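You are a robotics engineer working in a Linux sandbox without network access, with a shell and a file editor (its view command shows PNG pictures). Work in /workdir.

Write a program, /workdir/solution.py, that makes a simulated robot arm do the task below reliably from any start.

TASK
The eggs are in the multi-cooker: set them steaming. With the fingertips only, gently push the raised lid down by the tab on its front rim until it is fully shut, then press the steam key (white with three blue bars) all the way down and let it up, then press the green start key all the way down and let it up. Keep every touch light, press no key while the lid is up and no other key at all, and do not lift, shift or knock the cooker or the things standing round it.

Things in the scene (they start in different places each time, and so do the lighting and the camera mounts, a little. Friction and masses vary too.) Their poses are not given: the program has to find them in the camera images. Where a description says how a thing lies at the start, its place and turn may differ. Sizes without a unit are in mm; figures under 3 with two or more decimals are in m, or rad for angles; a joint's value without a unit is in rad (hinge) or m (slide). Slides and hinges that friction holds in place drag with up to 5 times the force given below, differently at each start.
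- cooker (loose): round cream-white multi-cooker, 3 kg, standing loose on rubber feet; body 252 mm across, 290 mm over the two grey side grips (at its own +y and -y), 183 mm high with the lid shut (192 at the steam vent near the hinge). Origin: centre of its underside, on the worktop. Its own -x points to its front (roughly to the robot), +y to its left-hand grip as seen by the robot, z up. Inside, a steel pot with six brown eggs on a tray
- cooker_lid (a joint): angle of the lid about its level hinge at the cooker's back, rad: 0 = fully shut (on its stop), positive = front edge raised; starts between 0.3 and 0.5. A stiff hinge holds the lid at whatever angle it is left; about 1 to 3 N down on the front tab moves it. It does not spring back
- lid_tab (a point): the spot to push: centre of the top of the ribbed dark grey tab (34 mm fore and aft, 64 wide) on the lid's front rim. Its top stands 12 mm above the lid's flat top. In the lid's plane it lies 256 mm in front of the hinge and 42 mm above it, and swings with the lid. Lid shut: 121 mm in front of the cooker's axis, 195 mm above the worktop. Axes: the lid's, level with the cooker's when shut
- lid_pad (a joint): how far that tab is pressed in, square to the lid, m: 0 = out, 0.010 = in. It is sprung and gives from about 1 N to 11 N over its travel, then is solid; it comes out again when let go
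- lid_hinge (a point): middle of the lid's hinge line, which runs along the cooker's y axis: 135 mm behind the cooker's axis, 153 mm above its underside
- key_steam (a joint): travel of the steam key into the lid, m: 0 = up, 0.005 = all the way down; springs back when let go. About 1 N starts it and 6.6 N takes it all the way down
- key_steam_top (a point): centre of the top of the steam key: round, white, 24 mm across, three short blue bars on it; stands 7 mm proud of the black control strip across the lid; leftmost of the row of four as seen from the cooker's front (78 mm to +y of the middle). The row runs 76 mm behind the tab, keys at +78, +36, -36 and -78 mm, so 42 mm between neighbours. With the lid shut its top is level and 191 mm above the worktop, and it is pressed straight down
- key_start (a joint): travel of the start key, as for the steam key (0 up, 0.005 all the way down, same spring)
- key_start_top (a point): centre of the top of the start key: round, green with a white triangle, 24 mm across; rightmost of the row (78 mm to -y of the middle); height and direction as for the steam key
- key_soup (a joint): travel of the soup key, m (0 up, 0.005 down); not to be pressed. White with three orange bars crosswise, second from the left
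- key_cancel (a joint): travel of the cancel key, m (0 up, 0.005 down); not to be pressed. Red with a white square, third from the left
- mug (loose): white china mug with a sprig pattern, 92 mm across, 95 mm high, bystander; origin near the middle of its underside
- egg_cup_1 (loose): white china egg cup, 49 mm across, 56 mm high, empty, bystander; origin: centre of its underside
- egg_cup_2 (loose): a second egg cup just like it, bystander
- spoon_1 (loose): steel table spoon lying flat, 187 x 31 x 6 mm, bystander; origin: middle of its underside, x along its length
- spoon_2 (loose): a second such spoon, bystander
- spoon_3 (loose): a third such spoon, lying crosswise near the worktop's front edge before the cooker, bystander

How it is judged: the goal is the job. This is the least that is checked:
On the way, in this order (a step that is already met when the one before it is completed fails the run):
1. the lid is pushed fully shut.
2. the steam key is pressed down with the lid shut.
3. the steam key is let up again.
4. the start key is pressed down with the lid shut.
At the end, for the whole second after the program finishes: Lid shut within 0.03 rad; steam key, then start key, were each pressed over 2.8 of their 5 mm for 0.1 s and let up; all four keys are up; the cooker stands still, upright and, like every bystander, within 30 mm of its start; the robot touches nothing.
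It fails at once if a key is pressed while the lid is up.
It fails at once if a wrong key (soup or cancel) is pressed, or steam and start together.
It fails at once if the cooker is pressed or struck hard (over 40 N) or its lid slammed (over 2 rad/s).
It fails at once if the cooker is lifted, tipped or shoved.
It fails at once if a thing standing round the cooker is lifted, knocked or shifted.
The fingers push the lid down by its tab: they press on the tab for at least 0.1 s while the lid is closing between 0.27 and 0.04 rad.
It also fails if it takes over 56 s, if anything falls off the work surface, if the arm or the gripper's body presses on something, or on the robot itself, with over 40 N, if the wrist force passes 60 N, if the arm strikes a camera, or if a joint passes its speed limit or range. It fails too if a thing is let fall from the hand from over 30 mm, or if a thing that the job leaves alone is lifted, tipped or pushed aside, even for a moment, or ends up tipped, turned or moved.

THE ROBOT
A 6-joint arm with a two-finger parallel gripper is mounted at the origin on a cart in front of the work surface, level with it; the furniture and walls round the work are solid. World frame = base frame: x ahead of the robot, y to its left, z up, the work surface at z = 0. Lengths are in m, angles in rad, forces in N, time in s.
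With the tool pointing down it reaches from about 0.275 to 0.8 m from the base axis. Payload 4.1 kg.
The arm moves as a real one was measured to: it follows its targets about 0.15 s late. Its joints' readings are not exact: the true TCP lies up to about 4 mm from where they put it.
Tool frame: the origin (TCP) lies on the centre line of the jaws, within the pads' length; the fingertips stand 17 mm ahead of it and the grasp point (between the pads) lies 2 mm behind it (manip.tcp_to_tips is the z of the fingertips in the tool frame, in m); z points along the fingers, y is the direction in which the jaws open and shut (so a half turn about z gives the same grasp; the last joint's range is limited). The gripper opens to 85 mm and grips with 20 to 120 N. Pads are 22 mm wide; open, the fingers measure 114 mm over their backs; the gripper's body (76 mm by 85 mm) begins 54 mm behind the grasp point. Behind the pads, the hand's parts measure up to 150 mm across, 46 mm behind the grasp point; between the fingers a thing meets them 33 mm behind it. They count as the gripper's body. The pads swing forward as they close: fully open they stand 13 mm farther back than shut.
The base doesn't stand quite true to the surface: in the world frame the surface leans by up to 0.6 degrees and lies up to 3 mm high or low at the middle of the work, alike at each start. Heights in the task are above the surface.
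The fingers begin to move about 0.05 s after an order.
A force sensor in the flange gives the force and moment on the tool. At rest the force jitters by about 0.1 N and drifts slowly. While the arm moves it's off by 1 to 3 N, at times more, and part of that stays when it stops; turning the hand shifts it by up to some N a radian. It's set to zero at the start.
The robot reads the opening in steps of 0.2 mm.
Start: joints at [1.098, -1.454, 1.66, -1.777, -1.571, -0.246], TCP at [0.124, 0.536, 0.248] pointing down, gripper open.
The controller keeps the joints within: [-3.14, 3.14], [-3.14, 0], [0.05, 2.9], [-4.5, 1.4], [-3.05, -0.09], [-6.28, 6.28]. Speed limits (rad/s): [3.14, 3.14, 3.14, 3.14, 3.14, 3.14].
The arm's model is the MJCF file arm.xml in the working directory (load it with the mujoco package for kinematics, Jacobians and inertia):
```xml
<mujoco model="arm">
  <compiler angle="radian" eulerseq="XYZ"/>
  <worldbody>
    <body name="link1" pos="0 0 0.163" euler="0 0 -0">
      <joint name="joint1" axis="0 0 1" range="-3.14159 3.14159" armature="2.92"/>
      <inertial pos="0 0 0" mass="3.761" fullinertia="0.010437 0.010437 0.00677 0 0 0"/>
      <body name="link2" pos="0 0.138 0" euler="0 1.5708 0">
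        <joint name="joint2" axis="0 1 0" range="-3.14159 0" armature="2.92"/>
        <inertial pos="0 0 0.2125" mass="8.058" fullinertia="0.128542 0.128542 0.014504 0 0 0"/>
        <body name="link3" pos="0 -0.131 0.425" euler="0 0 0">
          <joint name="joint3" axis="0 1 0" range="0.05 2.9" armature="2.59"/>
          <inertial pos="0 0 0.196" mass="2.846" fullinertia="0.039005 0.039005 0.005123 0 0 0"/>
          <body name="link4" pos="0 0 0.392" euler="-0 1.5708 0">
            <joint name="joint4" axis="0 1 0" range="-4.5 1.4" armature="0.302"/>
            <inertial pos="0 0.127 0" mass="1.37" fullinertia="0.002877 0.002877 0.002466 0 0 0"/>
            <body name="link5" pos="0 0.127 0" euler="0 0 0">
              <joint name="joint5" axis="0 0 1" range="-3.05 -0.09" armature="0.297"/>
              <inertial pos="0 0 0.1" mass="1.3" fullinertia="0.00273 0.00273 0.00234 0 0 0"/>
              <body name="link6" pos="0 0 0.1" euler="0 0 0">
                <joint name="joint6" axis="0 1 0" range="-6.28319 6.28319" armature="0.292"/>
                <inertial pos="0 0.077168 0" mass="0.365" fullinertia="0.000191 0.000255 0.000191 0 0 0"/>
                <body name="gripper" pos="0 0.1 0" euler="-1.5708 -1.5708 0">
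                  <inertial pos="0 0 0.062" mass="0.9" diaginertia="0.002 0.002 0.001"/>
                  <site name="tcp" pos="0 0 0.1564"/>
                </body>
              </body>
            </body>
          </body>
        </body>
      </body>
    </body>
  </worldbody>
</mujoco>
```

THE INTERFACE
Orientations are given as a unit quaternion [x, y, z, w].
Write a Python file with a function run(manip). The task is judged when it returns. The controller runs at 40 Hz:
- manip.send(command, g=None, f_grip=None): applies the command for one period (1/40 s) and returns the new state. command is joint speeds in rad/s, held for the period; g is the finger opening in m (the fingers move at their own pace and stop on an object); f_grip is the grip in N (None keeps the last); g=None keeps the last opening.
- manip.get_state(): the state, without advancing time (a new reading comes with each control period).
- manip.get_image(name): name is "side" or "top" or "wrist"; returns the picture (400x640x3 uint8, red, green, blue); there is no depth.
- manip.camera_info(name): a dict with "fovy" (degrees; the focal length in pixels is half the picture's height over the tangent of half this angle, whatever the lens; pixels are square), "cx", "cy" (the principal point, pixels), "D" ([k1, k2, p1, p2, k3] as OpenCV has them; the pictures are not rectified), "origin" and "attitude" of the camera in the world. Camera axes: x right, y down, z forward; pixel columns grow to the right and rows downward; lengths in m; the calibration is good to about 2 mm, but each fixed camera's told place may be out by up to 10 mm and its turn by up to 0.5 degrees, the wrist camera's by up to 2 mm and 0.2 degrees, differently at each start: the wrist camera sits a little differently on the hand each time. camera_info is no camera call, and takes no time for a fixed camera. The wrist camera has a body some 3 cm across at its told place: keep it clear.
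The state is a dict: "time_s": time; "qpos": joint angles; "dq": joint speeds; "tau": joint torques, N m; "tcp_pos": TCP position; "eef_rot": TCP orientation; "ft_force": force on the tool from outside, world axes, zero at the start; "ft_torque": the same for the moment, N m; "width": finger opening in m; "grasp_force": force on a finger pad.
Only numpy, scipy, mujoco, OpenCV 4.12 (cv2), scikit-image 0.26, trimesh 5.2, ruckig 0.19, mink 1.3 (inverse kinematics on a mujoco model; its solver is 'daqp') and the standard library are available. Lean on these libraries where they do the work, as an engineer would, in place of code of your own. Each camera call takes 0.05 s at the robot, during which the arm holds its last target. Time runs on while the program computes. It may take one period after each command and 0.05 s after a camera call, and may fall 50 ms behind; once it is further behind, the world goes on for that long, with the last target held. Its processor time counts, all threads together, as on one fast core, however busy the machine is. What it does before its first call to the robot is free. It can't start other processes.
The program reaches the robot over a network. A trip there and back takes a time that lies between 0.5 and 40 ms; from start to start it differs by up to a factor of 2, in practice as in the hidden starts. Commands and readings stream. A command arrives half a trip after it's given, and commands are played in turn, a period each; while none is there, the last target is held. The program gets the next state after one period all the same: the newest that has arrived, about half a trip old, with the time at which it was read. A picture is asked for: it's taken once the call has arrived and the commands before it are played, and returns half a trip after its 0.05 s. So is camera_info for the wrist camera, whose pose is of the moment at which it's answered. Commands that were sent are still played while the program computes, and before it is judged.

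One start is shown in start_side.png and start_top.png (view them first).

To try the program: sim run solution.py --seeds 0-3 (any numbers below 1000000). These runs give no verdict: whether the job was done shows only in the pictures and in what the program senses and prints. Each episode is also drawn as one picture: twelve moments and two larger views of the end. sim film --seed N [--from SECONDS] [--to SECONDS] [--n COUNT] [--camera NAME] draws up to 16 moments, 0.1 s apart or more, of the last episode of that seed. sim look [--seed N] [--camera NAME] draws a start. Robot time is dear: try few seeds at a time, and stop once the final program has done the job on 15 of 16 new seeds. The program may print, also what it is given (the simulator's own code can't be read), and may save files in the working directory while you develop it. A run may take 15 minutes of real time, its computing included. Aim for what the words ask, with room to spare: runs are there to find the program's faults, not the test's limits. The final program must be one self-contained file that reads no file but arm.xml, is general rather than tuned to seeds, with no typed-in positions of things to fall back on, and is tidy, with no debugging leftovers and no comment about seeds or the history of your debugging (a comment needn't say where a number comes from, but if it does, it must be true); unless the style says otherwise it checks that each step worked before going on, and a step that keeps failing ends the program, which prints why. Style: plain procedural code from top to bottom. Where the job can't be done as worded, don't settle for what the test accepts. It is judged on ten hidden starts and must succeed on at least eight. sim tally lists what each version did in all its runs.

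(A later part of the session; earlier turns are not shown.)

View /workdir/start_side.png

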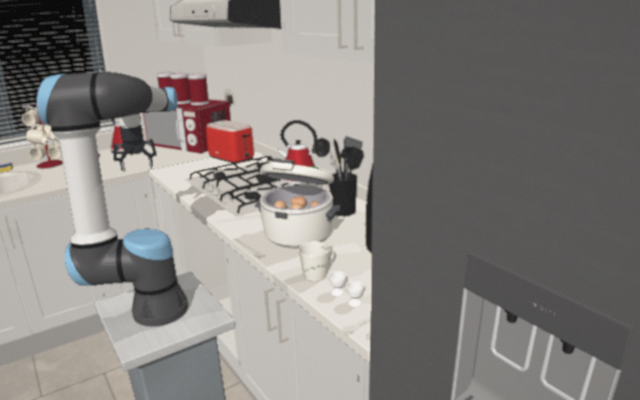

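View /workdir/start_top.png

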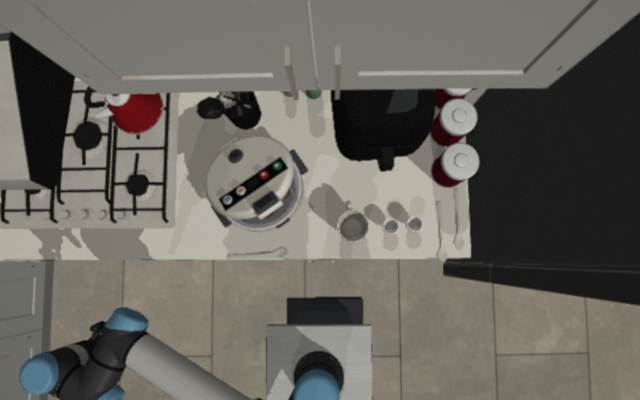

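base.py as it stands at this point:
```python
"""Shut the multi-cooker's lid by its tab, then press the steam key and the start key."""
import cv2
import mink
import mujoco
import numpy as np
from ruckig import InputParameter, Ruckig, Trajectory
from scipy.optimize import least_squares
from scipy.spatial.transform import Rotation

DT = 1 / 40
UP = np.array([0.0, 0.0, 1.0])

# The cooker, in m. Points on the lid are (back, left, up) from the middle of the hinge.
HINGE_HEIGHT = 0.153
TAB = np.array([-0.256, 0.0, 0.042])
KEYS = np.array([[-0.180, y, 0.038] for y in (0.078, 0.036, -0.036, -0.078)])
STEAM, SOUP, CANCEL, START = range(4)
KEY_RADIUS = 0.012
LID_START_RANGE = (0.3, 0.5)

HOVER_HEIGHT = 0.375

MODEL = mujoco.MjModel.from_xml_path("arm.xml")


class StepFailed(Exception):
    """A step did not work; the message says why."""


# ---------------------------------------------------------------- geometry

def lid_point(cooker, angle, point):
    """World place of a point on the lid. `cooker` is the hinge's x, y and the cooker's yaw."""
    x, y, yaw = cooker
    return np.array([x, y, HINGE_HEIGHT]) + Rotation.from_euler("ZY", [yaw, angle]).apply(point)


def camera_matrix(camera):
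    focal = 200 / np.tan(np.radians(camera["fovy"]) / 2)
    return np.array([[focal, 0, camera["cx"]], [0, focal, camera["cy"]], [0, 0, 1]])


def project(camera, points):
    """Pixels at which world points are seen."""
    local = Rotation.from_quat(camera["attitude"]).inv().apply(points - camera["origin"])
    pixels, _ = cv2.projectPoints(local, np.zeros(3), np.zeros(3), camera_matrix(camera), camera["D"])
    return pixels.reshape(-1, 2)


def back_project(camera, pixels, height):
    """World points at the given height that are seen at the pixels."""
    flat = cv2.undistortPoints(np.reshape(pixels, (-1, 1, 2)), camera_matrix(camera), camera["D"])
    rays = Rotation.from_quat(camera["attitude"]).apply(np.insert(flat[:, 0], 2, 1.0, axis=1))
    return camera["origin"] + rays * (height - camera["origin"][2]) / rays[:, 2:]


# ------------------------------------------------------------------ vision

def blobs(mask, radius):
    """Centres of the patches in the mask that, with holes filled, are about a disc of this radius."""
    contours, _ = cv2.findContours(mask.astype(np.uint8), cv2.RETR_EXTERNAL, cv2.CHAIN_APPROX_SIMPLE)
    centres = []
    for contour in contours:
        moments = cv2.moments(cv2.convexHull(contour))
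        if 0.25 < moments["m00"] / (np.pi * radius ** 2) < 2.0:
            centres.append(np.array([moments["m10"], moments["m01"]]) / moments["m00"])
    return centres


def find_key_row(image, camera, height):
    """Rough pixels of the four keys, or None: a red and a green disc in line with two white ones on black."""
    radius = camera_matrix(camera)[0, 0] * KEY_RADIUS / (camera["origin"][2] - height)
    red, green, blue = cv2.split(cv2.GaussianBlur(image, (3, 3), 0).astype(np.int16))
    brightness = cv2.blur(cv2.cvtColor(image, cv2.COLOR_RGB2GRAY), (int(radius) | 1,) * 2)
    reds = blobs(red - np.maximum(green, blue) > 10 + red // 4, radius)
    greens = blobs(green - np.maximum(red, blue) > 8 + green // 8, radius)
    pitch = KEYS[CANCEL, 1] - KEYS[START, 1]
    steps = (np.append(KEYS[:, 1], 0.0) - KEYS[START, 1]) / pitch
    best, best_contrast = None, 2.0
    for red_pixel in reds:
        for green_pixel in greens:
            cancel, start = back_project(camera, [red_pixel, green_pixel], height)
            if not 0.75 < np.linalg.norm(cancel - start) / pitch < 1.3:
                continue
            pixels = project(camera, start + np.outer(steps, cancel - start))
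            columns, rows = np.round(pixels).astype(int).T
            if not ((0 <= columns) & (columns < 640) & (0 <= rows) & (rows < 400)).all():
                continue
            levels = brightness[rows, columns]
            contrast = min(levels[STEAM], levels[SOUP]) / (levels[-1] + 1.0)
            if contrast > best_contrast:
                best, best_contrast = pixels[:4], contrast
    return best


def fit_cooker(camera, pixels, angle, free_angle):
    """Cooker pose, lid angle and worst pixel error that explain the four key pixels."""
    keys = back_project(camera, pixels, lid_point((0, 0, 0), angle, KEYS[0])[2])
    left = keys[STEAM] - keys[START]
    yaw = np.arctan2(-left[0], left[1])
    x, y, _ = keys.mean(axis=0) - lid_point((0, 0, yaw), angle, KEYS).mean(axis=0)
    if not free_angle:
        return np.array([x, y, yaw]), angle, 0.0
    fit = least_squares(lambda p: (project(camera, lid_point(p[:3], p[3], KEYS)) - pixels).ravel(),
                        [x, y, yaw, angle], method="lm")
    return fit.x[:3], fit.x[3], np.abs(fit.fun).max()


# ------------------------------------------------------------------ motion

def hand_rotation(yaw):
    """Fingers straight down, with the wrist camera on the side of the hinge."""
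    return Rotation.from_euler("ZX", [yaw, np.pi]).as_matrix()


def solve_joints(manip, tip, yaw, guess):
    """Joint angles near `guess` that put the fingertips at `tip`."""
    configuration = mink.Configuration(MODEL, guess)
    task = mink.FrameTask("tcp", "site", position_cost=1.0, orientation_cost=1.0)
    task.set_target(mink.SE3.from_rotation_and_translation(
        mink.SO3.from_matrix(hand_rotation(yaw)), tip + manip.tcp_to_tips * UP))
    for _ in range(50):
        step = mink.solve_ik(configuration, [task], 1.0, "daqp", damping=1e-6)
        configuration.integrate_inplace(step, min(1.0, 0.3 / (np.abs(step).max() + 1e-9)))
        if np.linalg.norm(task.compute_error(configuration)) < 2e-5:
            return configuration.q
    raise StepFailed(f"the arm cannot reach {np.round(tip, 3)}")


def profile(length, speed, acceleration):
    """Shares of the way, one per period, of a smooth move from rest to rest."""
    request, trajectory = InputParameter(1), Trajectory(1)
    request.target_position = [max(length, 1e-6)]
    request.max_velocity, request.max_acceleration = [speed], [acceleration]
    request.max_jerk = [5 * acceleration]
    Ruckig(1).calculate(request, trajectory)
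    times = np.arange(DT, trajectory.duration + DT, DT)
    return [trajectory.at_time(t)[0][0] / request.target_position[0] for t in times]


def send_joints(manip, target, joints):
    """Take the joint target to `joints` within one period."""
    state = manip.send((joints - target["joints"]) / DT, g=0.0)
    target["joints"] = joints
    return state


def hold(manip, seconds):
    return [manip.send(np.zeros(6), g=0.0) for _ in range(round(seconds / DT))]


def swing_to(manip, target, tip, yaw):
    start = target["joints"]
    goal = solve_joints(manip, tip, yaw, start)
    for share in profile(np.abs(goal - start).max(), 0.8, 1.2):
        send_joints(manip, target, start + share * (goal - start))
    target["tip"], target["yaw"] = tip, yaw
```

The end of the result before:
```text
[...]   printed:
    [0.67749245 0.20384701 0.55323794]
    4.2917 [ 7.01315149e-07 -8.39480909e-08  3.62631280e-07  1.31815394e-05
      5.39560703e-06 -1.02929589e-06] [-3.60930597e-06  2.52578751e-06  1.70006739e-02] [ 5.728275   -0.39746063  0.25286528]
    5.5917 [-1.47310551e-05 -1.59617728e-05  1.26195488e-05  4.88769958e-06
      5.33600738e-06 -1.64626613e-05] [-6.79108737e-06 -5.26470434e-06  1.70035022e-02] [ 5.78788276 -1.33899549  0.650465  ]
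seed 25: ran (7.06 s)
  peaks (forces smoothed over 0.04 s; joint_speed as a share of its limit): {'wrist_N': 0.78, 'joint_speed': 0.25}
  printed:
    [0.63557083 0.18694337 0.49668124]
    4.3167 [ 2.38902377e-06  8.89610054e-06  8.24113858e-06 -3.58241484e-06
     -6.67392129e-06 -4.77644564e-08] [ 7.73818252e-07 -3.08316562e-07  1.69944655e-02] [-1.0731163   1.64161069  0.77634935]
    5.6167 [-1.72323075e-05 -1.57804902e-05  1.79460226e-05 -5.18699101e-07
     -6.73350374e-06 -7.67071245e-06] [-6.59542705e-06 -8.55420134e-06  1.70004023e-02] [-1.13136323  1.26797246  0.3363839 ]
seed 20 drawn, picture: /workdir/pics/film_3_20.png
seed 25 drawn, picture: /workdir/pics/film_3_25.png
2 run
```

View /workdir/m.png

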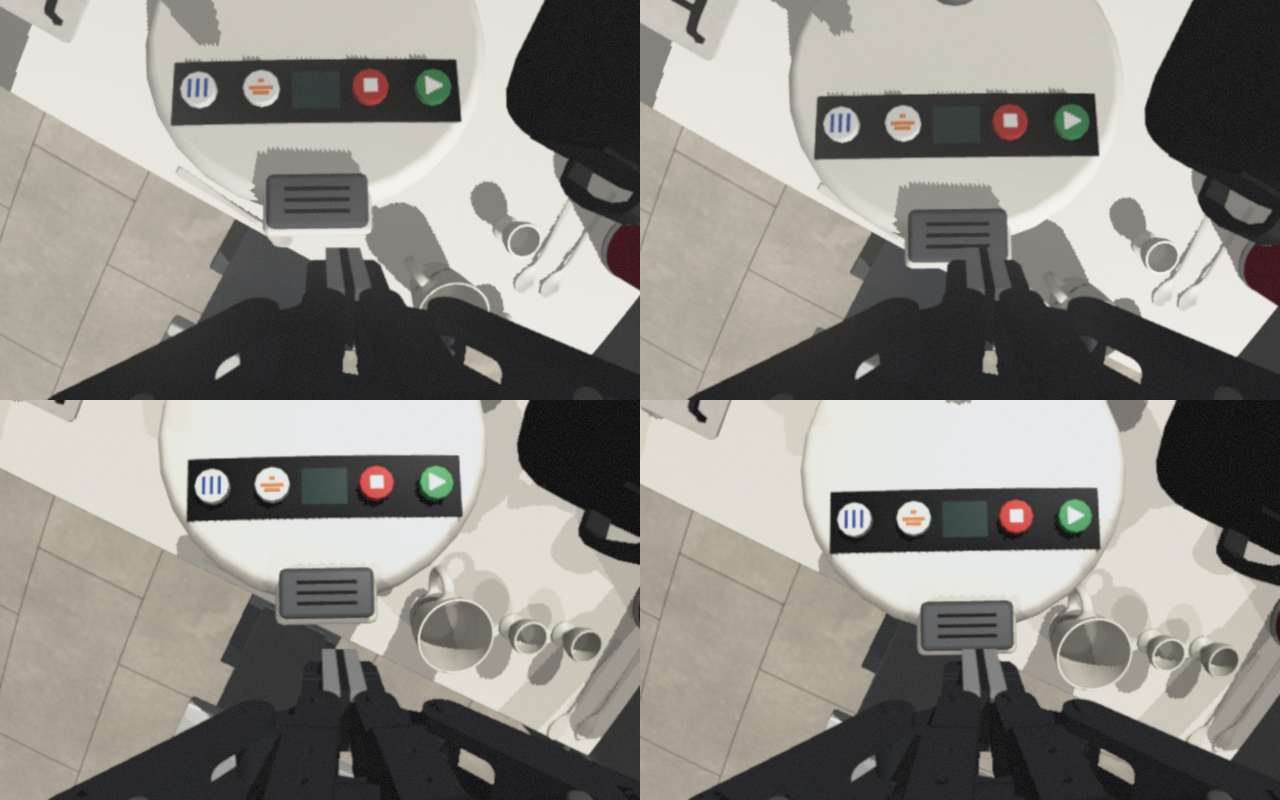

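```bash
cd /workdir; cat > t_w.py <<'E'
from base import *
import pickle,glob,time
def key_centres(image, camera, pixels, radius):
    value=image.max(axis=2); out=[]
    for p in pixels:
        c,r=np.round(p).astype(int); h=int(1.6*radius)
        patch=value[max(r-h,0):r+h+1,max(c-h,0):c+h+1]
        dark=np.percentile(patch,25); lit=np.median(value[r-h//2:r+h//2,c-h//2:c+h//2])
        n,lab,st,cen=cv2.connectedComponentsWithStats((patch>dark+.4*(lit-dark)).astype(np.uint8))
        k=min(range(1,n),key=lambda k:np.linalg.norm(cen[k]-h))
        m=cv2.moments(cv2.convexHull(cv2.findNonZero((lab==k).astype(np.uint8))))
        out.append(np.array([m['m10'],m['m01']])/m['m00']+[c-h,r-h])
    return np.array(out)
def symbols(image,px,radius):
    out=[]
    for k,p in enumerate(px):
        m=np.zeros(image.shape[:2],np.uint8); cv2.circle(m,tuple(np.round(p).astype(int)),int(.8*radius),1,-1)
        rows,cols=np.nonzero(m); v=image[rows,cols].min(axis=1)
        t,_=cv2.threshold(v,0,1,cv2.THRESH_OTSU)
        s=(v<=t) if k<2 else v>t
        out.append([cols[s].mean(),rows[s].mean()])
    return np.array(out)
rowsim=[]
for f in sorted(glob.glob('d/w_*')):
    ims=[]
    for im,cam,s in pickle.load(open(f,'rb')):
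        px=find_key_row(im,cam,0.258); rad=np.linalg.norm(px[0]-px[3])*12/156
        a=key_centres(im,cam,px,rad); b=symbols(im,a,rad)
        print((b-a).round(1).tolist())
        for q in (px,a,b):
            c,an,e=fit_cooker(cam,q,.4,True); print(c.round(4),round(an,3),round(e,2),lid_point(c,an,TAB).round(4))
        v=im.copy()
        Rm=Rotation.from_quat(s['eef_rot']).as_matrix()
        pts=np.vstack([lid_point(c,an,TAB+[[.017,.032,0],[.017,-.032,0],[-.017,.032,0],[-.017,-.032,0],[0,0,0]]),lid_point(c,an,KEYS),s['tcp_pos']+np.array([[.011,0,.017],[-.011,0,.017]])@Rm.T])
        for p in project(cam,pts): cv2.circle(v,tuple(np.round(p).astype(int)),2,(255,0,255),-1)
        ims.append(v)
    rowsim.append(np.hstack(ims))
cv2.imwrite('m.png',np.vstack(rowsim)[...,::-1])
E
python t_w.py
```

View /workdir/m.png

```text
[[-1.4, -2.0], [-0.7, 0.3], [0.4, -2.1], [-1.2, -2.4]]
[0.6785 0.2186 0.5636] 0.363 0.0 [0.4889 0.0987 0.2833]
[0.6783 0.2185 0.5645] 0.365 0.1 [0.4888 0.0986 0.2835]
[0.6782 0.2199 0.5692] 0.368 1.63 [0.4897 0.0993 0.2843]
[[-1.0, -1.5], [-0.8, 0.5], [0.4, -1.7], [-1.3, -1.7]]
[0.6784 0.2186 0.5681] 0.362 0.0 [0.4891 0.0978 0.2828]
[0.6783 0.2182 0.5648] 0.367 0.06 [0.4892 0.0983 0.2841]
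[0.6783 0.2194 0.5687] 0.368 1.36 [0.4898 0.0989 0.2843]
[[-0.2, -0.5], [-0.3, 1.9], [0.1, -0.3], [-1.9, -0.4]]
[0.6497 0.2024 0.5123] 0.274 0.0 [0.4448 0.0871 0.2627]
[0.6484 0.2024 0.5149] 0.292 0.14 [0.4456 0.0876 0.267 ]
[0.6487 0.2035 0.5176] 0.283 1.69 [0.4452 0.0876 0.2648]
[[-1.2, -0.3], [-0.5, 1.9], [0.2, -0.5], [-1.8, -0.3]]
[0.6488 0.202  0.5138] 0.284 0.0 [0.4451 0.087  0.2651]
[0.6486 0.2021 0.5153] 0.292 0.08 [0.4458 0.0872 0.2668]
[0.648  0.2031 0.519 ] 0.29 1.6 [0.4455 0.0874 0.2665]
```

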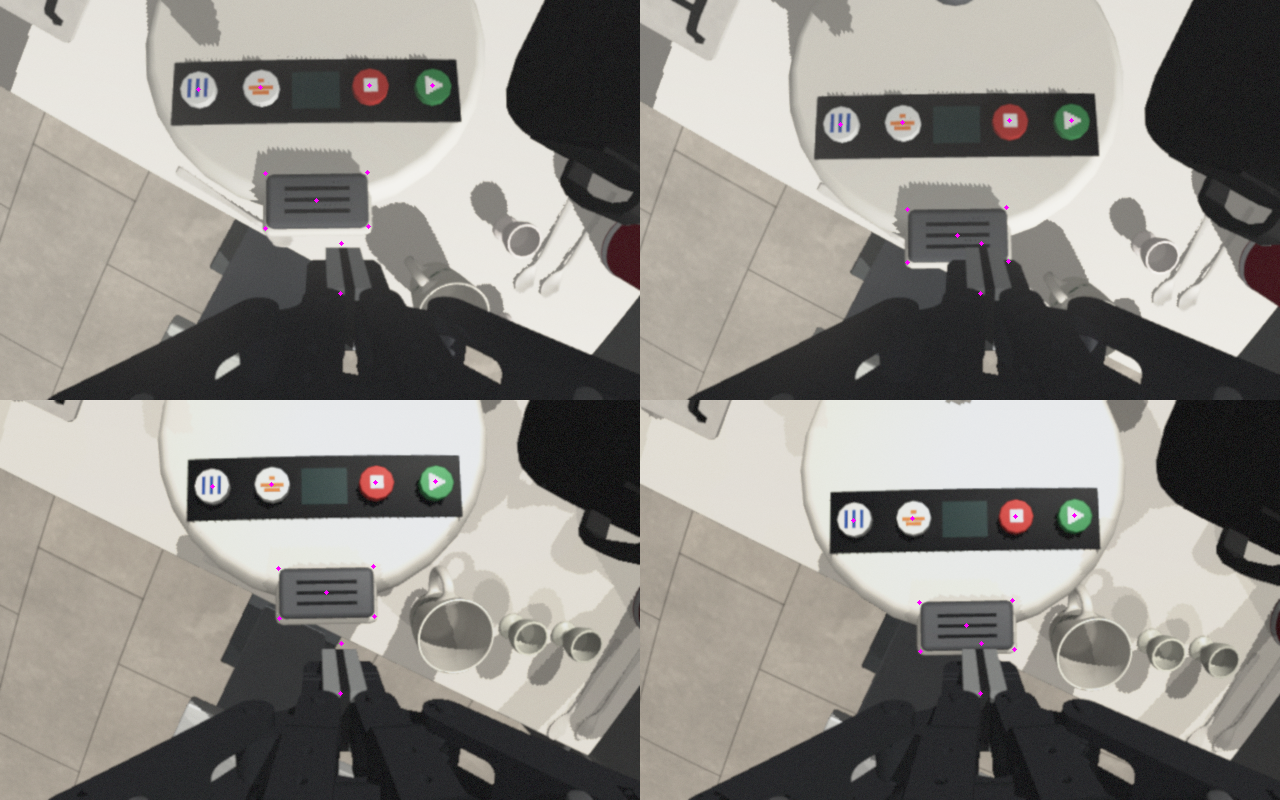

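```bash
cd /workdir; python - <<'E'
s=open('base.py').read()
s=s.replace('''HOVER_HEIGHT = 0.375
''','''LID_FRICTION_MAX = 15.0
PAD_PRELOAD, PAD_STIFFNESS, PAD_TRAVEL = 1.0, 1000.0, 0.010

HOVER_HEIGHT = 0.375
FINGER_HALF_WIDTH = 0.011
''')
s+='''

def move_to(manip, target, tip, speed=0.15):
    start = target["tip"]
    for share in profile(np.linalg.norm(tip - start), speed, 0.4):
        step_to(manip, target, start + share * (tip - start))


def step_to(manip, target, tip):
    target["tip"] = tip
    return send_joints(manip, target, solve_joints(manip, tip, target["yaw"], target["joints"]))


def key_centres(image, pixels):
    radius = np.linalg.norm(pixels[0]-pixels[3])*12/156
    value=image.max(axis=2); out=[]
    for p in pixels:
        c,r=np.round(p).astype(int); h=int(1.6*radius)
        patch=value[max(r-h,0):r+h+1,max(c-h,0):c+h+1]
        dark=np.percentile(patch,25); lit=np.median(value[r-h//2:r+h//2,c-h//2:c+h//2])
        n,lab,st,cen=cv2.connectedComponentsWithStats((patch>dark+.4*(lit-dark)).astype(np.uint8))
        k=min(range(1,n),key=lambda k:np.linalg.norm(cen[k]-h))
        m=cv2.moments(cv2.convexHull(cv2.findNonZero((lab==k).astype(np.uint8))))
        out.append(np.array([m['m10'],m['m01']])/m['m00']+[c-h,r-h])
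    return np.array(out)

def look(manip,angle):
    hold(manip,.4)
    im=manip.get_image('wrist'); cam=manip.camera_info('wrist')
    px=key_centres(im,find_key_row(im,cam,lid_point((0,0,0),angle,KEYS[0])[2]))
    r=fit_cooker(cam,px,angle,True); print(r)
    return r[:2]

def tab_tip(c,a):
    back=np.array([np.cos(c[2]),np.sin(c[2]),0])
    return lid_point(c,max(a,0),TAB+[-.006,0,0])+FINGER_HALF_WIDTH*back+UP*min(a,0)*.256

def tare(manip):
    return np.mean([s['ft_force'] for s in hold(manip,.5)[-8:]],axis=0)

def run(manip):
    s=manip.get_state()
    target={"joints":s["qpos"].copy()}
    cam=manip.camera_info("top"); px=find_key_row(manip.get_image("top"),cam,0.258)
    c,a,_=fit_cooker(cam,px,.4,False); print(c)
    Rm=Rotation.from_quat(s["eef_rot"]).as_matrix()
    swing_to(manip,target,np.array([*s["tcp_pos"][:2],HOVER_HEIGHT]),np.arctan2(Rm[1,0],Rm[0,0]))
    tip=lid_point(c,.4,TAB+[.015,0,0]); tip[2]=HOVER_HEIGHT
    swing_to(manip,target,tip,c[2])
    c,a=look(manip,.4)
    a+=.08
    move_to(manip,target,tab_tip(c,a))
    z=tare(manip); F=[]
    while a>.04:
        a-=.1*DT
        F.append(step_to(manip,target,tab_tip(c,a))['ft_force'][2]-z[2])
        if F[-1]>25: return
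    drag=np.median(F[-30:]); print('drag',drag)
    while a>-.08:
        a-=.003/.256*DT
        f=step_to(manip,target,tab_tip(c,a))['ft_force'][2]-z[2]
        if f>drag+6: break
    print(a); hold(manip,.6)
    move_to(manip,target,target['tip']+.02*UP,.03)
    hold(manip,.4)
    tip=lid_point(c,0,TAB); tip[2]=.29
    move_to(manip,target,tip)
    c,a=look(manip,0)
    if abs(a)>.05: return
    for k in (STEAM,START):
        p=lid_point(c,a,KEYS[k])
        move_to(manip,target,p+.035*UP)
        move_to(manip,target,p+.010*UP)
        z=tare(manip); f=0
        while f<9 and target['tip'][2]>p[2]-.012:
            f=step_to(manip,target,target['tip']-UP*DT*(.004 if f<3 else .0015))['ft_force'][2]-z[2]
        hold(manip,.6)
        move_to(manip,target,p+.010*UP,.02)
        hold(manip,.4)
        move_to(manip,target,p+.035*UP)
    hold(manip,.4)
'''
open('v0.py','w').write(s)
E
cat > wrap.txt <<'E'

import pickle as _p, time as _t
_run=run
class _M:
    def __init__(s,m): s.m=m; s.log=[]; s.ims=[]; s.tcp_to_tips=m.tcp_to_tips
    def send(s,*a,**k):
        r=s.m.send(*a,**k); s.log.append(r); return r
    def get_state(s): return s.m.get_state()
    def get_image(s,n):
        r=s.m.get_image(n); s.ims.append((n,r)); return r
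    def camera_info(s,n):
        r=s.m.camera_info(n); s.ims.append(('info',r)); return r
def run(manip):
    m=_M(manip)
    try: _run(m)
    finally:
        f='d/log_%d.pkl'%int(_t.time()*1000); print(f); _p.dump((m.log,m.ims),open(f,'wb'))
E
cat v0.py wrap.txt > dev.py; sim run dev.py --seeds 0-1; python -c "import matplotlib"
```

```text
seed 0: ran (41.51 s)
  peaks (forces smoothed over 0.04 s; joint_speed as a share of its limit): {'wrist_N': 12.84, 'joint_speed': 0.25}
  printed:
    [ 0.65699307  0.05555111 -0.30688796]
    (array([ 0.64140965,  0.0602115 , -0.28738414]), np.float64(0.44734146397496205), np.float64(0.1952149210648031))
    drag 1.8270414033442675
    -0.026369473525037823
    (array([ 0.64110311,  0.06164133, -0.28643588]), np.float64(-0.007144706367053741), np.float64(0.09714448543300591))
    d/log_1799216198085.pkl
seed 1: stopped at 18.52 s: the program stopped with an error, or used up its computing time (18.52 s)
  peaks (forces smoothed over 0.04 s; joint_speed as a share of its limit): {'wrist_N': 8.61, 'joint_speed': 0.25}
  printed:
    Traceback (most recent call last):
      File "/workdir/dev.py", line 257, in run
        try: _run(m)
             ~~~~^^^
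      File "/workdir/dev.py", line 229, in run
        c,a=look(manip,0)
            ~~~~^^^^^^^^^
      File "/workdir/dev.py", line 191, in look
        px=key_centres(im,find_key_row(im,cam,lid_point((0,0,0),angle,KEYS[0])[2]))
      File "/workdir/dev.py", line 176, in key_centres
        radius = np.linalg.norm(pixels[0]-pixels[3])*12/156
                                ~~~~~~^^^
    TypeError: 'NoneType' object is not subscriptable
    [0.67463945 0.29076451 0.12560461]
    (array([0.68078125, 0.28723873, 0.15395592]), np.float64(0.35638270564642516), np.float64(0.14068856960835774))
    drag 1.2244984962803411
    -0.025570419353575197
    d/log_1799216119662.pkl
seed 0 drawn, picture: /workdir/pics/film_5_0.png
seed 1 drawn, picture: /workdir/pics/film_5_1.png
2 run
Traceback (most recent call last):
  File "<string>", line 1, in <module>
    import matplotlib
ModuleNotFoundError: No module named 'matplotlib'
```

```bash
cd /workdir; cat > plot.py <<'E'
import sys,pickle,cv2,numpy as np
rows=[];ws=[]
for f in sys.argv[1:]:
    log,ims=pickle.load(open(f,'rb'))
    t=np.array([s['time_s'] for s in log]);F=np.array([s['ft_force'] for s in log]);z=np.array([s['tcp_pos'][2]-.017 for s in log])
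    H=330;im=np.full((H,1500,3),255,np.uint8);X=t/max(t[-1],40)*1490
    Y=lambda v:H-60-v*11
    for v in range(-5,25,5): cv2.line(im,(0,Y(v)),(1500,Y(v)),(210,)*3); cv2.putText(im,str(v),(0,Y(v)),0,.4,(0,0,0))
    for k in range(0,56,5): x=int(k/max(t[-1],40)*1490); cv2.line(im,(x,0),(x,H),(225,)*3); cv2.putText(im,str(k),(x,H-3),0,.4,(0,0,0))
    for v,c in ((F[:,0],(150,150,255)),(F[:,1],(120,220,120)),((z-.19)*500,(0,0,0)),(F[:,2],(255,0,0))):
        cv2.polylines(im,[np.c_[X,Y(v)].astype(np.int32)],False,c)
    cv2.putText(im,f,(30,15),0,.5,(0,0,0)); rows.append(im)
    w=[i for n,i in ims if n=='wrist']; ws.append(np.hstack([w[0],w[-1]]))
cv2.imwrite('p.png',np.vstack(rows)); cv2.imwrite('m.png',np.vstack(ws)[...,::-1])
E
python plot.py d/log_*
```

View /workdir/p.png

View /workdir/m.png

View /workdir/pics/film_5_0.png

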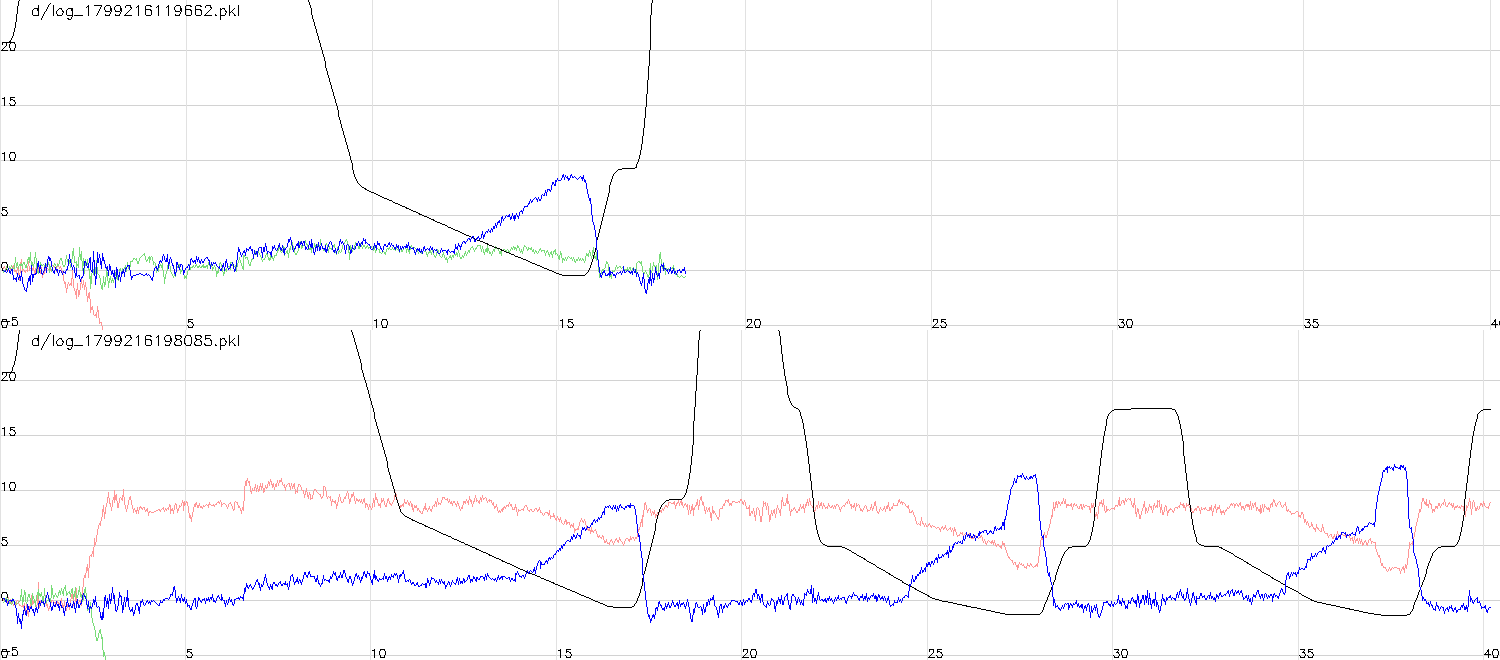

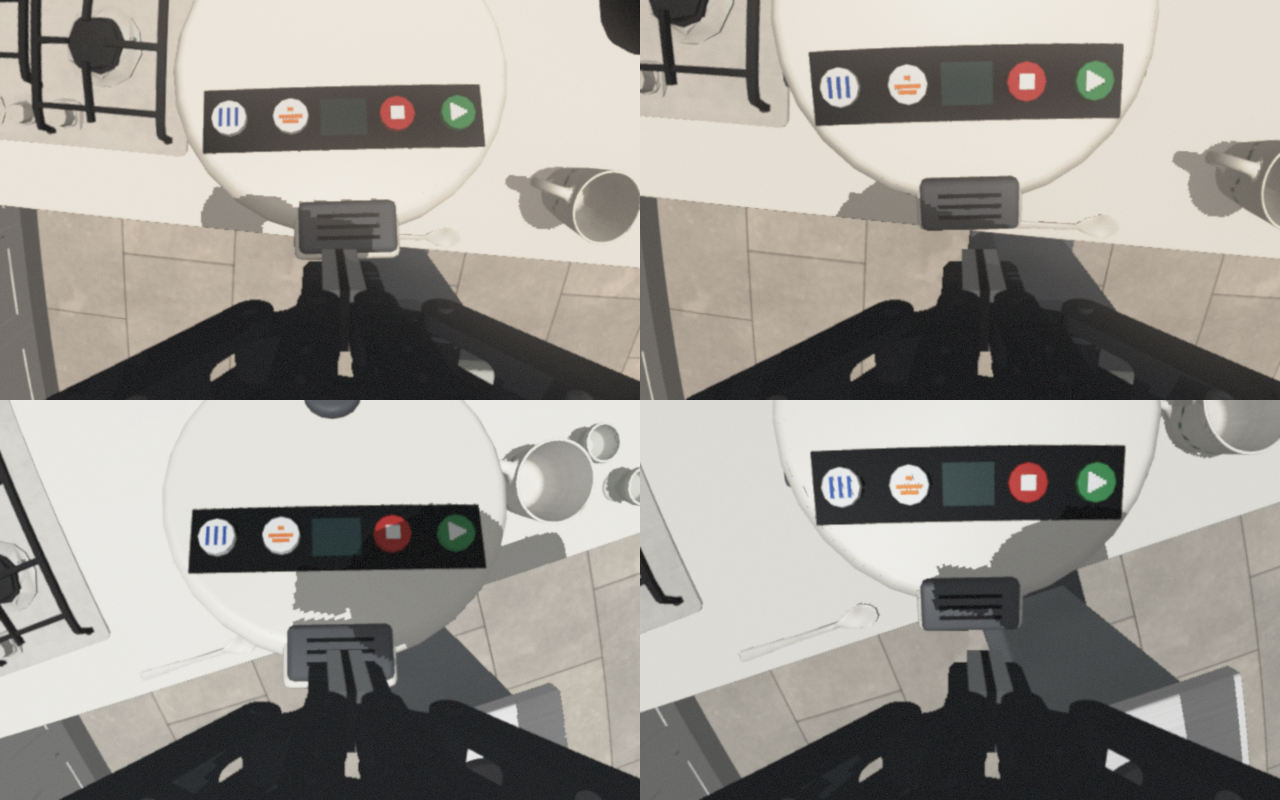

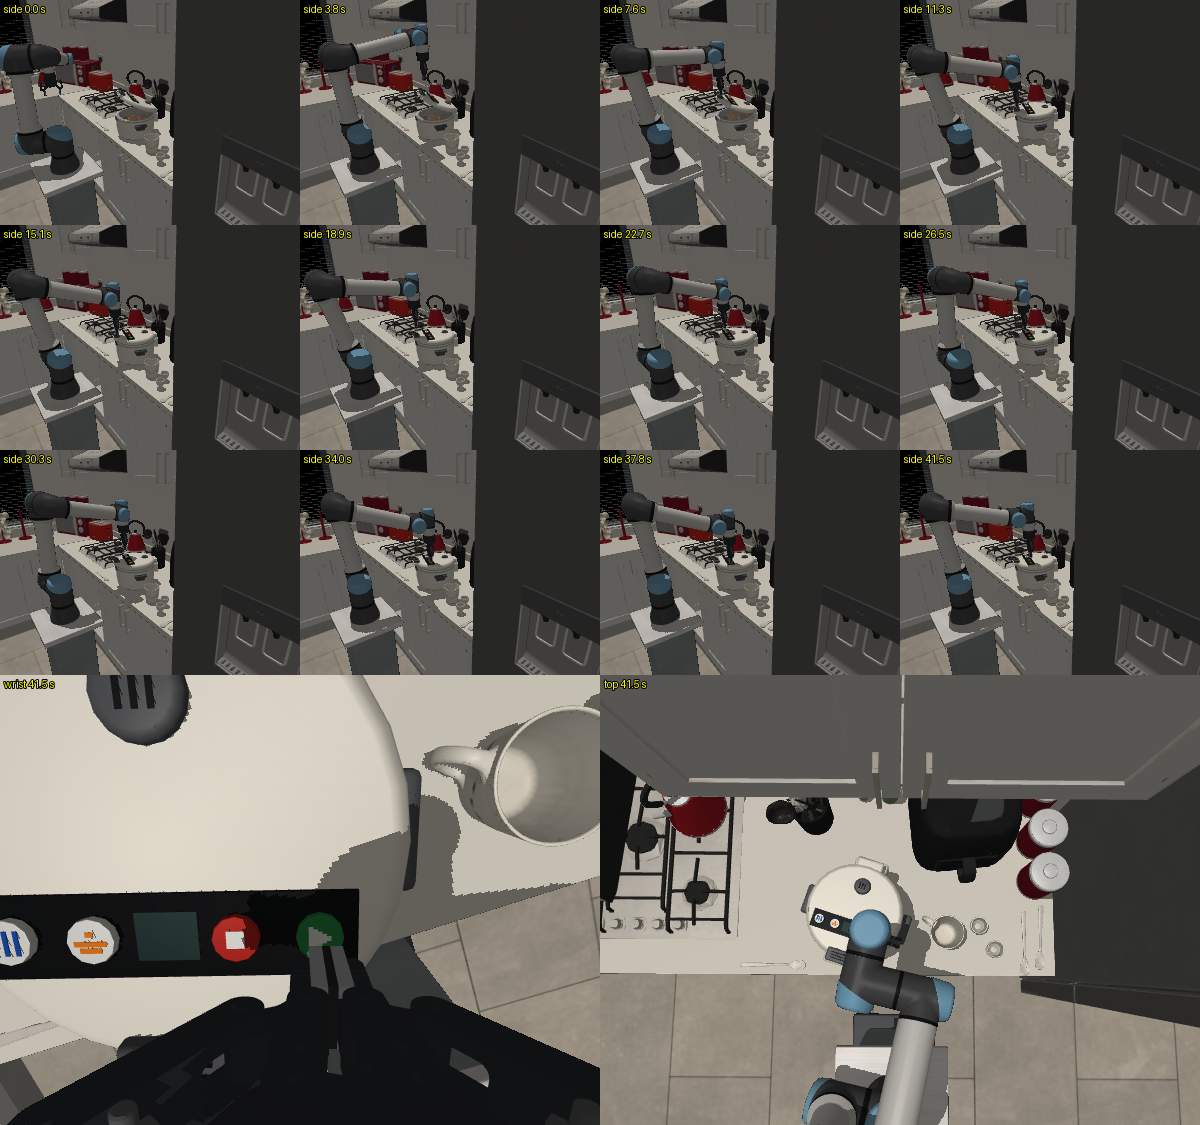

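```bash
cd /workdir; cat > solution.py <<'E'
"""Shut the multi-cooker's lid by its tab, then press the steam key and the start key.

The overhead camera finds the row of keys roughly and the wrist camera finds it exactly; the row
gives the cooker's pose and the lid's angle. Every touch is made with the shut fingertips pointing
down, and is ended by the force sensor.
"""
import cv2
import mink
import mujoco
import numpy as np
from ruckig import InputParameter, Ruckig, Trajectory
from scipy.optimize import least_squares
from scipy.spatial.transform import Rotation

DT = 1 / 40
UP = np.array([0.0, 0.0, 1.0])
IMAGE_WIDTH, IMAGE_HEIGHT = 640, 400
FINGER_HALF_WIDTH = 0.011
MODEL = mujoco.MjModel.from_xml_path("arm.xml")

# The cooker's shape. Points on the lid are (back, left, up) from the middle of the hinge.
HINGE_HEIGHT = 0.153
TAB_REACH = 0.256
TAB = np.array([-TAB_REACH, 0.0, 0.042])
KEYS = np.array([[-0.180, left, 0.038] for left in (0.078, 0.036, -0.036, -0.078)])
STEAM, SOUP, CANCEL, START = range(4)
KEY_RADIUS = 0.012
MEAN_START_ANGLE = 0.4

# Looking: fingertip heights, and the shifts of the hand tried in turn to escape glare or shadow.
RAISED_LID_VIEW_HEIGHT = 0.375
SHUT_LID_VIEW_HEIGHT = 0.29
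VIEW_SHIFTS = np.array([[0, 0, 0], [0, 0.04, 0.01], [0, -0.04, 0.01], [-0.02, 0, 0.02]])
MAX_PIXEL_ERROR = 1.5

# Shutting the lid. Angles are the lid's; below zero the fingertips sink into the sprung tab.
TAB_CLEARANCE_ANGLE = 0.08
CREEP_ANGLE = 0.04
DEEPEST_ANGLE = -0.10
SHUT_ANGLE_SEEN = 0.04
LID_SWEEP_SPEED, LID_CREEP_SPEED = 0.025, 0.0035
LID_FORCE_LIMIT = 22.0
LID_STOP_FORCE = 6.0  # on top of the hinge's drag

# Pressing a key.
KEY_TRANSIT_HEIGHT, KEY_CLEARANCE, KEY_DEEPEST = 0.03, 0.01, 0.014
KEY_APPROACH_SPEED, KEY_CREEP_SPEED = 0.005, 0.0015
KEY_TOUCH_FORCE, KEY_BOTTOM_FORCE = 3.0, 9.0
KEY_SPRING_FORCE = 6.6
KEY_LEAST_GIVE = 0.002  # between the touch force and the bottom force


# ---------------------------------------------------------------- geometry
# A `cooker` is the x and y of the middle of its hinge, and its yaw.

def lid_point(cooker, angle, point):
    """World place of a point (or points) on the lid."""
    x, y, yaw = cooker
    return np.array([x, y, HINGE_HEIGHT]) + Rotation.from_euler("ZY", [yaw, angle]).apply(point)


def key_height(angle):
    return lid_point((0, 0, 0), angle, KEYS[STEAM])[2]


def tip_on_tab(cooker, angle):
    """Fingertip place that rests their front edge, which meets a raised lid first, on the tab."""
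    back = np.array([np.cos(cooker[2]), np.sin(cooker[2]), 0.0])
    edge = lid_point(cooker, max(angle, 0.0), TAB - [FINGER_HALF_WIDTH / 2, 0, 0])
    return edge + FINGER_HALF_WIDTH * back + min(angle, 0.0) * TAB_REACH * UP


def camera_matrix(camera):
    focal = IMAGE_HEIGHT / 2 / np.tan(np.radians(camera["fovy"]) / 2)
    return np.array([[focal, 0, camera["cx"]], [0, focal, camera["cy"]], [0, 0, 1]])


def project(camera, points):
    """Pixels at which world points are seen."""
    local = Rotation.from_quat(camera["attitude"]).inv().apply(points - camera["origin"])
    pixels, _ = cv2.projectPoints(local, np.zeros(3), np.zeros(3), camera_matrix(camera), camera["D"])
    return pixels.reshape(-1, 2)


def back_project(camera, pixels, height):
    """World points at the given height that are seen at the pixels."""
    flat = cv2.undistortPoints(np.reshape(pixels, (-1, 1, 2)), camera_matrix(camera), camera["D"])
    rays = Rotation.from_quat(camera["attitude"]).apply(np.insert(flat[:, 0], 2, 1.0, axis=1))
    return camera["origin"] + rays * (height - camera["origin"][2]) / rays[:, 2:]


# ------------------------------------------------------------------ vision

def disc_centres(mask, radius):
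    """Centres of the patches in the mask whose outline has about the area of a disc of this radius."""
    contours, _ = cv2.findContours(mask.astype(np.uint8), cv2.RETR_EXTERNAL, cv2.CHAIN_APPROX_SIMPLE)
    outlines = [cv2.moments(cv2.convexHull(contour)) for contour in contours]
    return [np.array([m["m10"], m["m01"]]) / m["m00"] for m in outlines
            if 0.25 < m["m00"] / (np.pi * radius ** 2) < 2.0]


def key_radius_pixels(camera, angle):
    return camera_matrix(camera)[0, 0] * KEY_RADIUS / (camera["origin"][2] - key_height(angle))


def find_key_row(image, camera, angle):
    """Pixels of the four keys, or None. The white keys' are extrapolated from the red and green keys."""
    radius = key_radius_pixels(camera, angle)
    red, green, blue = cv2.split(cv2.GaussianBlur(image, (3, 3), 0).astype(np.int16))
    brightness = cv2.blur(image.max(axis=2), (int(radius) | 1,) * 2).astype(float)
    reds = disc_centres(red - np.maximum(green, blue) > 10 + red // 5, radius)
    greens = disc_centres(green - np.maximum(red, blue) > 8 + green // 10, radius)

    # The keys and then the dark gaps between them, in steps of the pitch from the start key.
    pitch = KEYS[CANCEL, 1] - KEYS[START, 1]
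    places = np.append(KEYS[:, 1], (KEYS[1:, 1] + KEYS[:-1, 1]) / 2)
    steps = (places - KEYS[START, 1]) / pitch

    best, best_contrast = None, 1.3
    for red_pixel in reds:
        for green_pixel in greens:
            cancel, start = back_project(camera, [red_pixel, green_pixel], key_height(angle))
            if not 0.7 < np.linalg.norm(cancel - start) / pitch < 1.4:
                continue
            pixels = project(camera, start + np.outer(steps, cancel - start))
            if (pixels < 0).any() or (pixels > [IMAGE_WIDTH - 1, IMAGE_HEIGHT - 1]).any():
                continue
            columns, rows = np.round(pixels).astype(int).T
            levels = brightness[rows, columns]
            contrast = min(levels[STEAM], levels[SOUP]) / (np.median(levels[4:]) + 1)
            if contrast > best_contrast:
                best, best_contrast = pixels[:4], contrast
    return best


def centre_white_keys(image, pixels):
    """The row with the white keys' pixels measured from their own outlines, or None."""
    radius = KEY_RADIUS * np.linalg.norm(pixels[STEAM] - pixels[START]) / np.ptp(KEYS[:, 1])
    brightness = image.max(axis=2)
    pixels = pixels.copy()
    for key in (STEAM, SOUP):
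        window = np.zeros_like(brightness)
        cv2.circle(window, np.round(pixels[key]).astype(int).tolist(), int(1.5 * radius), 1, -1)
        dark, light = np.percentile(brightness[window > 0], [15, 90])
        centres = disc_centres(brightness * window > dark + 0.3 * (light - dark), radius)
        if not centres:
            return None
        pixels[key] = min(centres, key=lambda centre: np.linalg.norm(centre - pixels[key]))
    return pixels


def cooker_from_keys(camera, pixels, angle):
    """The cooker's pose, taking the lid to be at this angle."""
    keys = back_project(camera, pixels, key_height(angle))
    left = keys[STEAM] - keys[START]
    yaw = np.arctan2(-left[0], left[1])
    x, y, _ = (keys - lid_point((0, 0, yaw), angle, KEYS)).mean(axis=0)
    return np.array([x, y, yaw])


def measure_lid(image, camera, expected_angle):
    """The cooker's pose and the lid's angle from a close view of the keys, or None."""
    pixels = find_key_row(image, camera, expected_angle)
    if pixels is not None:
        pixels = centre_white_keys(image, pixels)
    if pixels is None:
        return None
    guess = np.append(cooker_from_keys(camera, pixels, expected_angle), expected_angle)
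    fit = least_squares(lambda p: (project(camera, lid_point(p[:3], p[3], KEYS)) - pixels).ravel(),
                        guess, method="lm")
    if np.abs(fit.fun).max() > MAX_PIXEL_ERROR:
        return None
    return fit.x[:3], fit.x[3]


# ------------------------------------------------------------------ motion
# `target` holds what the arm was last told: its "joints", the fingertips' place "tip", the hand's "yaw".

def solve_joints(manip, tip, yaw, guess):
    """Joint angles near `guess` that point the fingers down at `tip`, the wrist camera towards `yaw`."""
    rotation = mink.SO3.from_matrix(Rotation.from_euler("ZX", [yaw, np.pi]).as_matrix())
    task = mink.FrameTask("tcp", "site", position_cost=1.0, orientation_cost=1.0)
    task.set_target(mink.SE3.from_rotation_and_translation(rotation, tip + manip.tcp_to_tips * UP))
    configuration = mink.Configuration(MODEL, guess)
    for _ in range(50):
        step = mink.solve_ik(configuration, [task], 1.0, "daqp", damping=1e-6)
        configuration.integrate_inplace(step, 0.3 / max(np.abs(step).max(), 0.3))
        if np.linalg.norm(task.compute_error(configuration)) < 2e-5:
            return configuration.q
    raise RuntimeError(f"the arm cannot reach {np.round(tip, 3)}")


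def smooth_shares(length, speed, acceleration):
    """Shares of the way, one per period, of a smooth move from rest to rest."""
    length = max(length, 1e-6)
    request, trajectory = InputParameter(1), Trajectory(1)
    request.target_position = [length]
    request.max_velocity = [speed]
    request.max_acceleration = [acceleration]
    request.max_jerk = [5 * acceleration]
    Ruckig(1).calculate(request, trajectory)
    return [trajectory.at_time(t)[0][0] / length for t in np.arange(DT, trajectory.duration + DT, DT)]


def send_joints(manip, target, joints):
    """Take the joint target to `joints` in one period, with the fingers shut."""
    state = manip.send((joints - target["joints"]) / DT, g=0.0)
    target["joints"] = joints
    return state


def step_to(manip, target, tip):
    """Take the fingertips' target to `tip` in one period; returns the upward force on the tool."""
    state = send_joints(manip, target, solve_joints(manip, tip, target["yaw"], target["joints"]))
    target["tip"] = tip
    return state["ft_force"][2]


def move_to(manip, target, tip, speed=0.15):
    """Move the fingertips in a straight line."""
    start = target["tip"]
    for share in smooth_shares(np.linalg.norm(tip - start), speed, 0.4):
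        step_to(manip, target, start + share * (tip - start))


def swing_to(manip, target, tip, yaw):
    """Move through free space, all joints in step."""
    start = target["joints"]
    goal = solve_joints(manip, tip, yaw, start)
    for share in smooth_shares(np.abs(goal - start).max(), 0.8, 1.2):
        send_joints(manip, target, start + share * (goal - start))
    target["tip"], target["yaw"] = tip, yaw


def settle(manip, target):
    """Let the arm come to rest and check that it arrived; returns the upward force on the tool."""
    states = [send_joints(manip, target, target["joints"]) for _ in range(20)]
    miss = np.linalg.norm(states[-1]["tcp_pos"] - manip.tcp_to_tips * UP - target["tip"])
    if miss > 0.004:
        raise RuntimeError(f"the arm stopped {miss * 1000:.0f} mm from its target")
    return np.mean([state["ft_force"][2] for state in states[-8:]])


# ------------------------------------------------------------------- steps

def locate_from_above(manip):
    """The cooker's rough pose, from the overhead camera."""
    camera = manip.camera_info("top")
    for _ in range(3):
        pixels = find_key_row(manip.get_image("top"), camera, MEAN_START_ANGLE)
        if pixels is not None:
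            return cooker_from_keys(camera, pixels, MEAN_START_ANGLE)
    raise RuntimeError("the overhead camera does not show the cooker's keys")


def raise_hand(manip):
    """Shut the fingers and lift them above the raised lid's height; returns the arm's target."""
    state = manip.get_state()
    target = {"joints": np.array(state["qpos"])}
    hand_x = Rotation.from_quat(state["eef_rot"]).apply([1, 0, 0])
    tip = np.append(state["tcp_pos"][:2], RAISED_LID_VIEW_HEIGHT)
    swing_to(manip, target, tip, np.arctan2(hand_x[1], hand_x[0]))
    return target


def look_at_lid(manip, target, cooker, expected_angle, height):
    """The cooker's pose and the lid's angle, from the wrist camera with the fingertips over the tab."""
    over_tab = np.append(tip_on_tab(cooker, expected_angle)[:2], height)
    for shift in Rotation.from_euler("z", cooker[2]).apply(VIEW_SHIFTS):
        swing_to(manip, target, over_tab + shift, cooker[2])
        settle(manip, target)
        found = measure_lid(manip.get_image("wrist"), manip.camera_info("wrist"), expected_angle)
        if found is not None:
            return found
    raise RuntimeError("the wrist camera does not show the cooker's keys clearly")


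def push_lid(manip, target, cooker, angle):
    """Follow the tab down its arc, then lift off; returns whether the lid was felt to meet a stop."""
    angle = max(angle, 0.0) + TAB_CLEARANCE_ANGLE
    move_to(manip, target, tip_on_tab(cooker, angle))
    zero = settle(manip, target)

    forces = [0.0]
    while angle > CREEP_ANGLE and np.mean(forces[-3:]) < LID_FORCE_LIMIT:
        angle -= LID_SWEEP_SPEED * DT / TAB_REACH
        forces.append(step_to(manip, target, tip_on_tab(cooker, angle)) - zero)
    jammed = angle > CREEP_ANGLE

    stop_force = min(max(np.median(forces[-30:]), 1.0) + LID_STOP_FORCE, LID_FORCE_LIMIT)
    while not jammed and angle > DEEPEST_ANGLE and np.mean(forces[-3:]) < stop_force:
        angle -= LID_CREEP_SPEED * DT / TAB_REACH
        forces.append(step_to(manip, target, tip_on_tab(cooker, angle)) - zero)
    if not jammed:
        settle(manip, target)

    move_to(manip, target, target["tip"] + 0.025 * UP, speed=0.04)
    if jammed:
        raise RuntimeError(f"the lid jams at about {angle:.2f} rad")
    return angle > DEEPEST_ANGLE


def shut_lid(manip, target, cooker, angle):
    """Push until the lid is both felt and seen to be shut; returns the pose and angle then seen."""
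    if manip.get_state()["width"] > 0.003:
        raise RuntimeError("the fingers did not shut")
    for _ in range(2):
        stop_felt = push_lid(manip, target, cooker, angle)
        view_height = SHUT_LID_VIEW_HEIGHT if stop_felt else RAISED_LID_VIEW_HEIGHT
        cooker, angle = look_at_lid(manip, target, cooker, 0.0, view_height)
        if stop_felt and abs(angle) < SHUT_ANGLE_SEEN:
            print(f"lid shut (seen at {angle:.3f} rad)")
            return cooker, angle
    raise RuntimeError(f"the lid is not surely shut (seen at {angle:.3f} rad, stop felt: {stop_felt})")


def press_down(manip, target, zero, speed, force, lowest):
    """Lower the fingertips until they press with `force` or reach the height `lowest`."""
    forces = [0.0] * 3
    while np.mean(forces[-3:]) < force and target["tip"][2] > lowest:
        forces.append(step_to(manip, target, target["tip"] - speed * DT * UP) - zero)


def press_key(manip, target, name, top):
    """Press the key whose top is at `top` to the bottom of its travel, and let it up."""
    move_to(manip, target, top + KEY_TRANSIT_HEIGHT * UP)
    move_to(manip, target, top + KEY_CLEARANCE * UP)
    zero = settle(manip, target)

    lowest = top[2] - KEY_DEEPEST
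    press_down(manip, target, zero, KEY_APPROACH_SPEED, KEY_TOUCH_FORCE, lowest)
    touch_height = target["tip"][2]
    for _ in range(3):
        press_down(manip, target, zero, KEY_CREEP_SPEED, KEY_BOTTOM_FORCE, lowest)
        pressed = settle(manip, target)
        if pressed - zero > KEY_BOTTOM_FORCE:
            break
    give = touch_height - target["tip"][2]

    move_to(manip, target, top + KEY_CLEARANCE * UP, speed=0.025)
    released = settle(manip, target)
    move_to(manip, target, top + KEY_TRANSIT_HEIGHT * UP)

    force = pressed - released
    if force < KEY_SPRING_FORCE or give < KEY_LEAST_GIVE:
        raise RuntimeError(f"the {name} key was not felt to go all the way down and come free "
                           f"({force:.1f} N, gave {give * 1000:.1f} mm)")
    print(f"{name} key pressed and let up ({force:.1f} N, gave {give * 1000:.1f} mm after the touch)")


def run(manip):
    try:
        cooker = locate_from_above(manip)
        target = raise_hand(manip)
        cooker, angle = look_at_lid(manip, target, cooker, MEAN_START_ANGLE, RAISED_LID_VIEW_HEIGHT)
        print(f"lid raised by {angle:.2f} rad")
        cooker, angle = shut_lid(manip, target, cooker, angle)
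        press_key(manip, target, "steam", lid_point(cooker, angle, KEYS[STEAM]))
        press_key(manip, target, "start", lid_point(cooker, angle, KEYS[START]))
        move_to(manip, target, target["tip"] + 0.05 * UP)
        settle(manip, target)
        print("done")
    except RuntimeError as reason:
        print(f"stopped: {reason}")
E
cat > t_all.py <<'E'
from solution import *
import pickle,glob,time
cam=pickle.load(open(glob.glob('d/probe*')[0],'rb'))['top'][1]
import base
bad=0
for i in range(10,50):
    im=cv2.imread(f'tops/{i}.png')[...,::-1].copy()
    px=find_key_row(im,cam,.4); p0=base.find_key_row(im,cam,.258)
    if px is None or np.abs(px-p0).max()>2.5: print(i,px,p0)
W=[(im,c,.4) for f in sorted(glob.glob('d/w_*')) for im,c,s in pickle.load(open(f,'rb'))]
for f in sorted(glob.glob('d/log_*')):
    ims=pickle.load(open(f,'rb'))[1]
    w=[(i,ims[k+1][1]) for k,(n,i) in enumerate(ims) if n=='wrist']
    W+=[(i,c,.4 if c['origin'][2]>.48 else 0) for i,c in w]
for im,c,a in W:
    t=time.process_time(); r=measure_lid(im,c,a); t=time.process_time()-t
    var=[measure_lid(np.clip(im*g+o,0,255).astype(np.uint8),c,a) for g,o in ((.4,0),(1,50),(1.4,0),(.8,90))]
    print(r and (r[0].round(4),round(r[1],3)),round(t,3),[v and round(float(v[1]),3) for v in var])
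E
python t_all.py
```

```text
(array([0.6784, 0.2186, 0.564 ]), np.float64(0.364)) 0.051 [0.367, 0.365, 0.364, 0.367]
(array([0.6784, 0.2183, 0.5653]), np.float64(0.366)) 0.038 [0.368, 0.367, 0.366, 0.369]
(array([0.649 , 0.202 , 0.5096]), np.float64(0.284)) 0.037 [0.287, None, 0.283, 0.287]
(array([0.649 , 0.2017, 0.5113]), np.float64(0.286)) 0.039 [0.289, None, 0.284, 0.288]
(array([0.6809, 0.2872, 0.1533]), np.float64(0.354)) 0.036 [0.354, None, 0.354, 0.354]
(array([0.6805, 0.2881, 0.1521]), np.float64(-0.008)) 0.037 [-0.008, None, -0.008, -0.008]
(array([ 0.6415,  0.0602, -0.2875]), np.float64(0.447)) 0.039 [None, None, 0.446, None]
(array([ 0.6412,  0.0617, -0.2863]), np.float64(-0.009)) 0.037 [-0.008, None, -0.009, -0.007]
```

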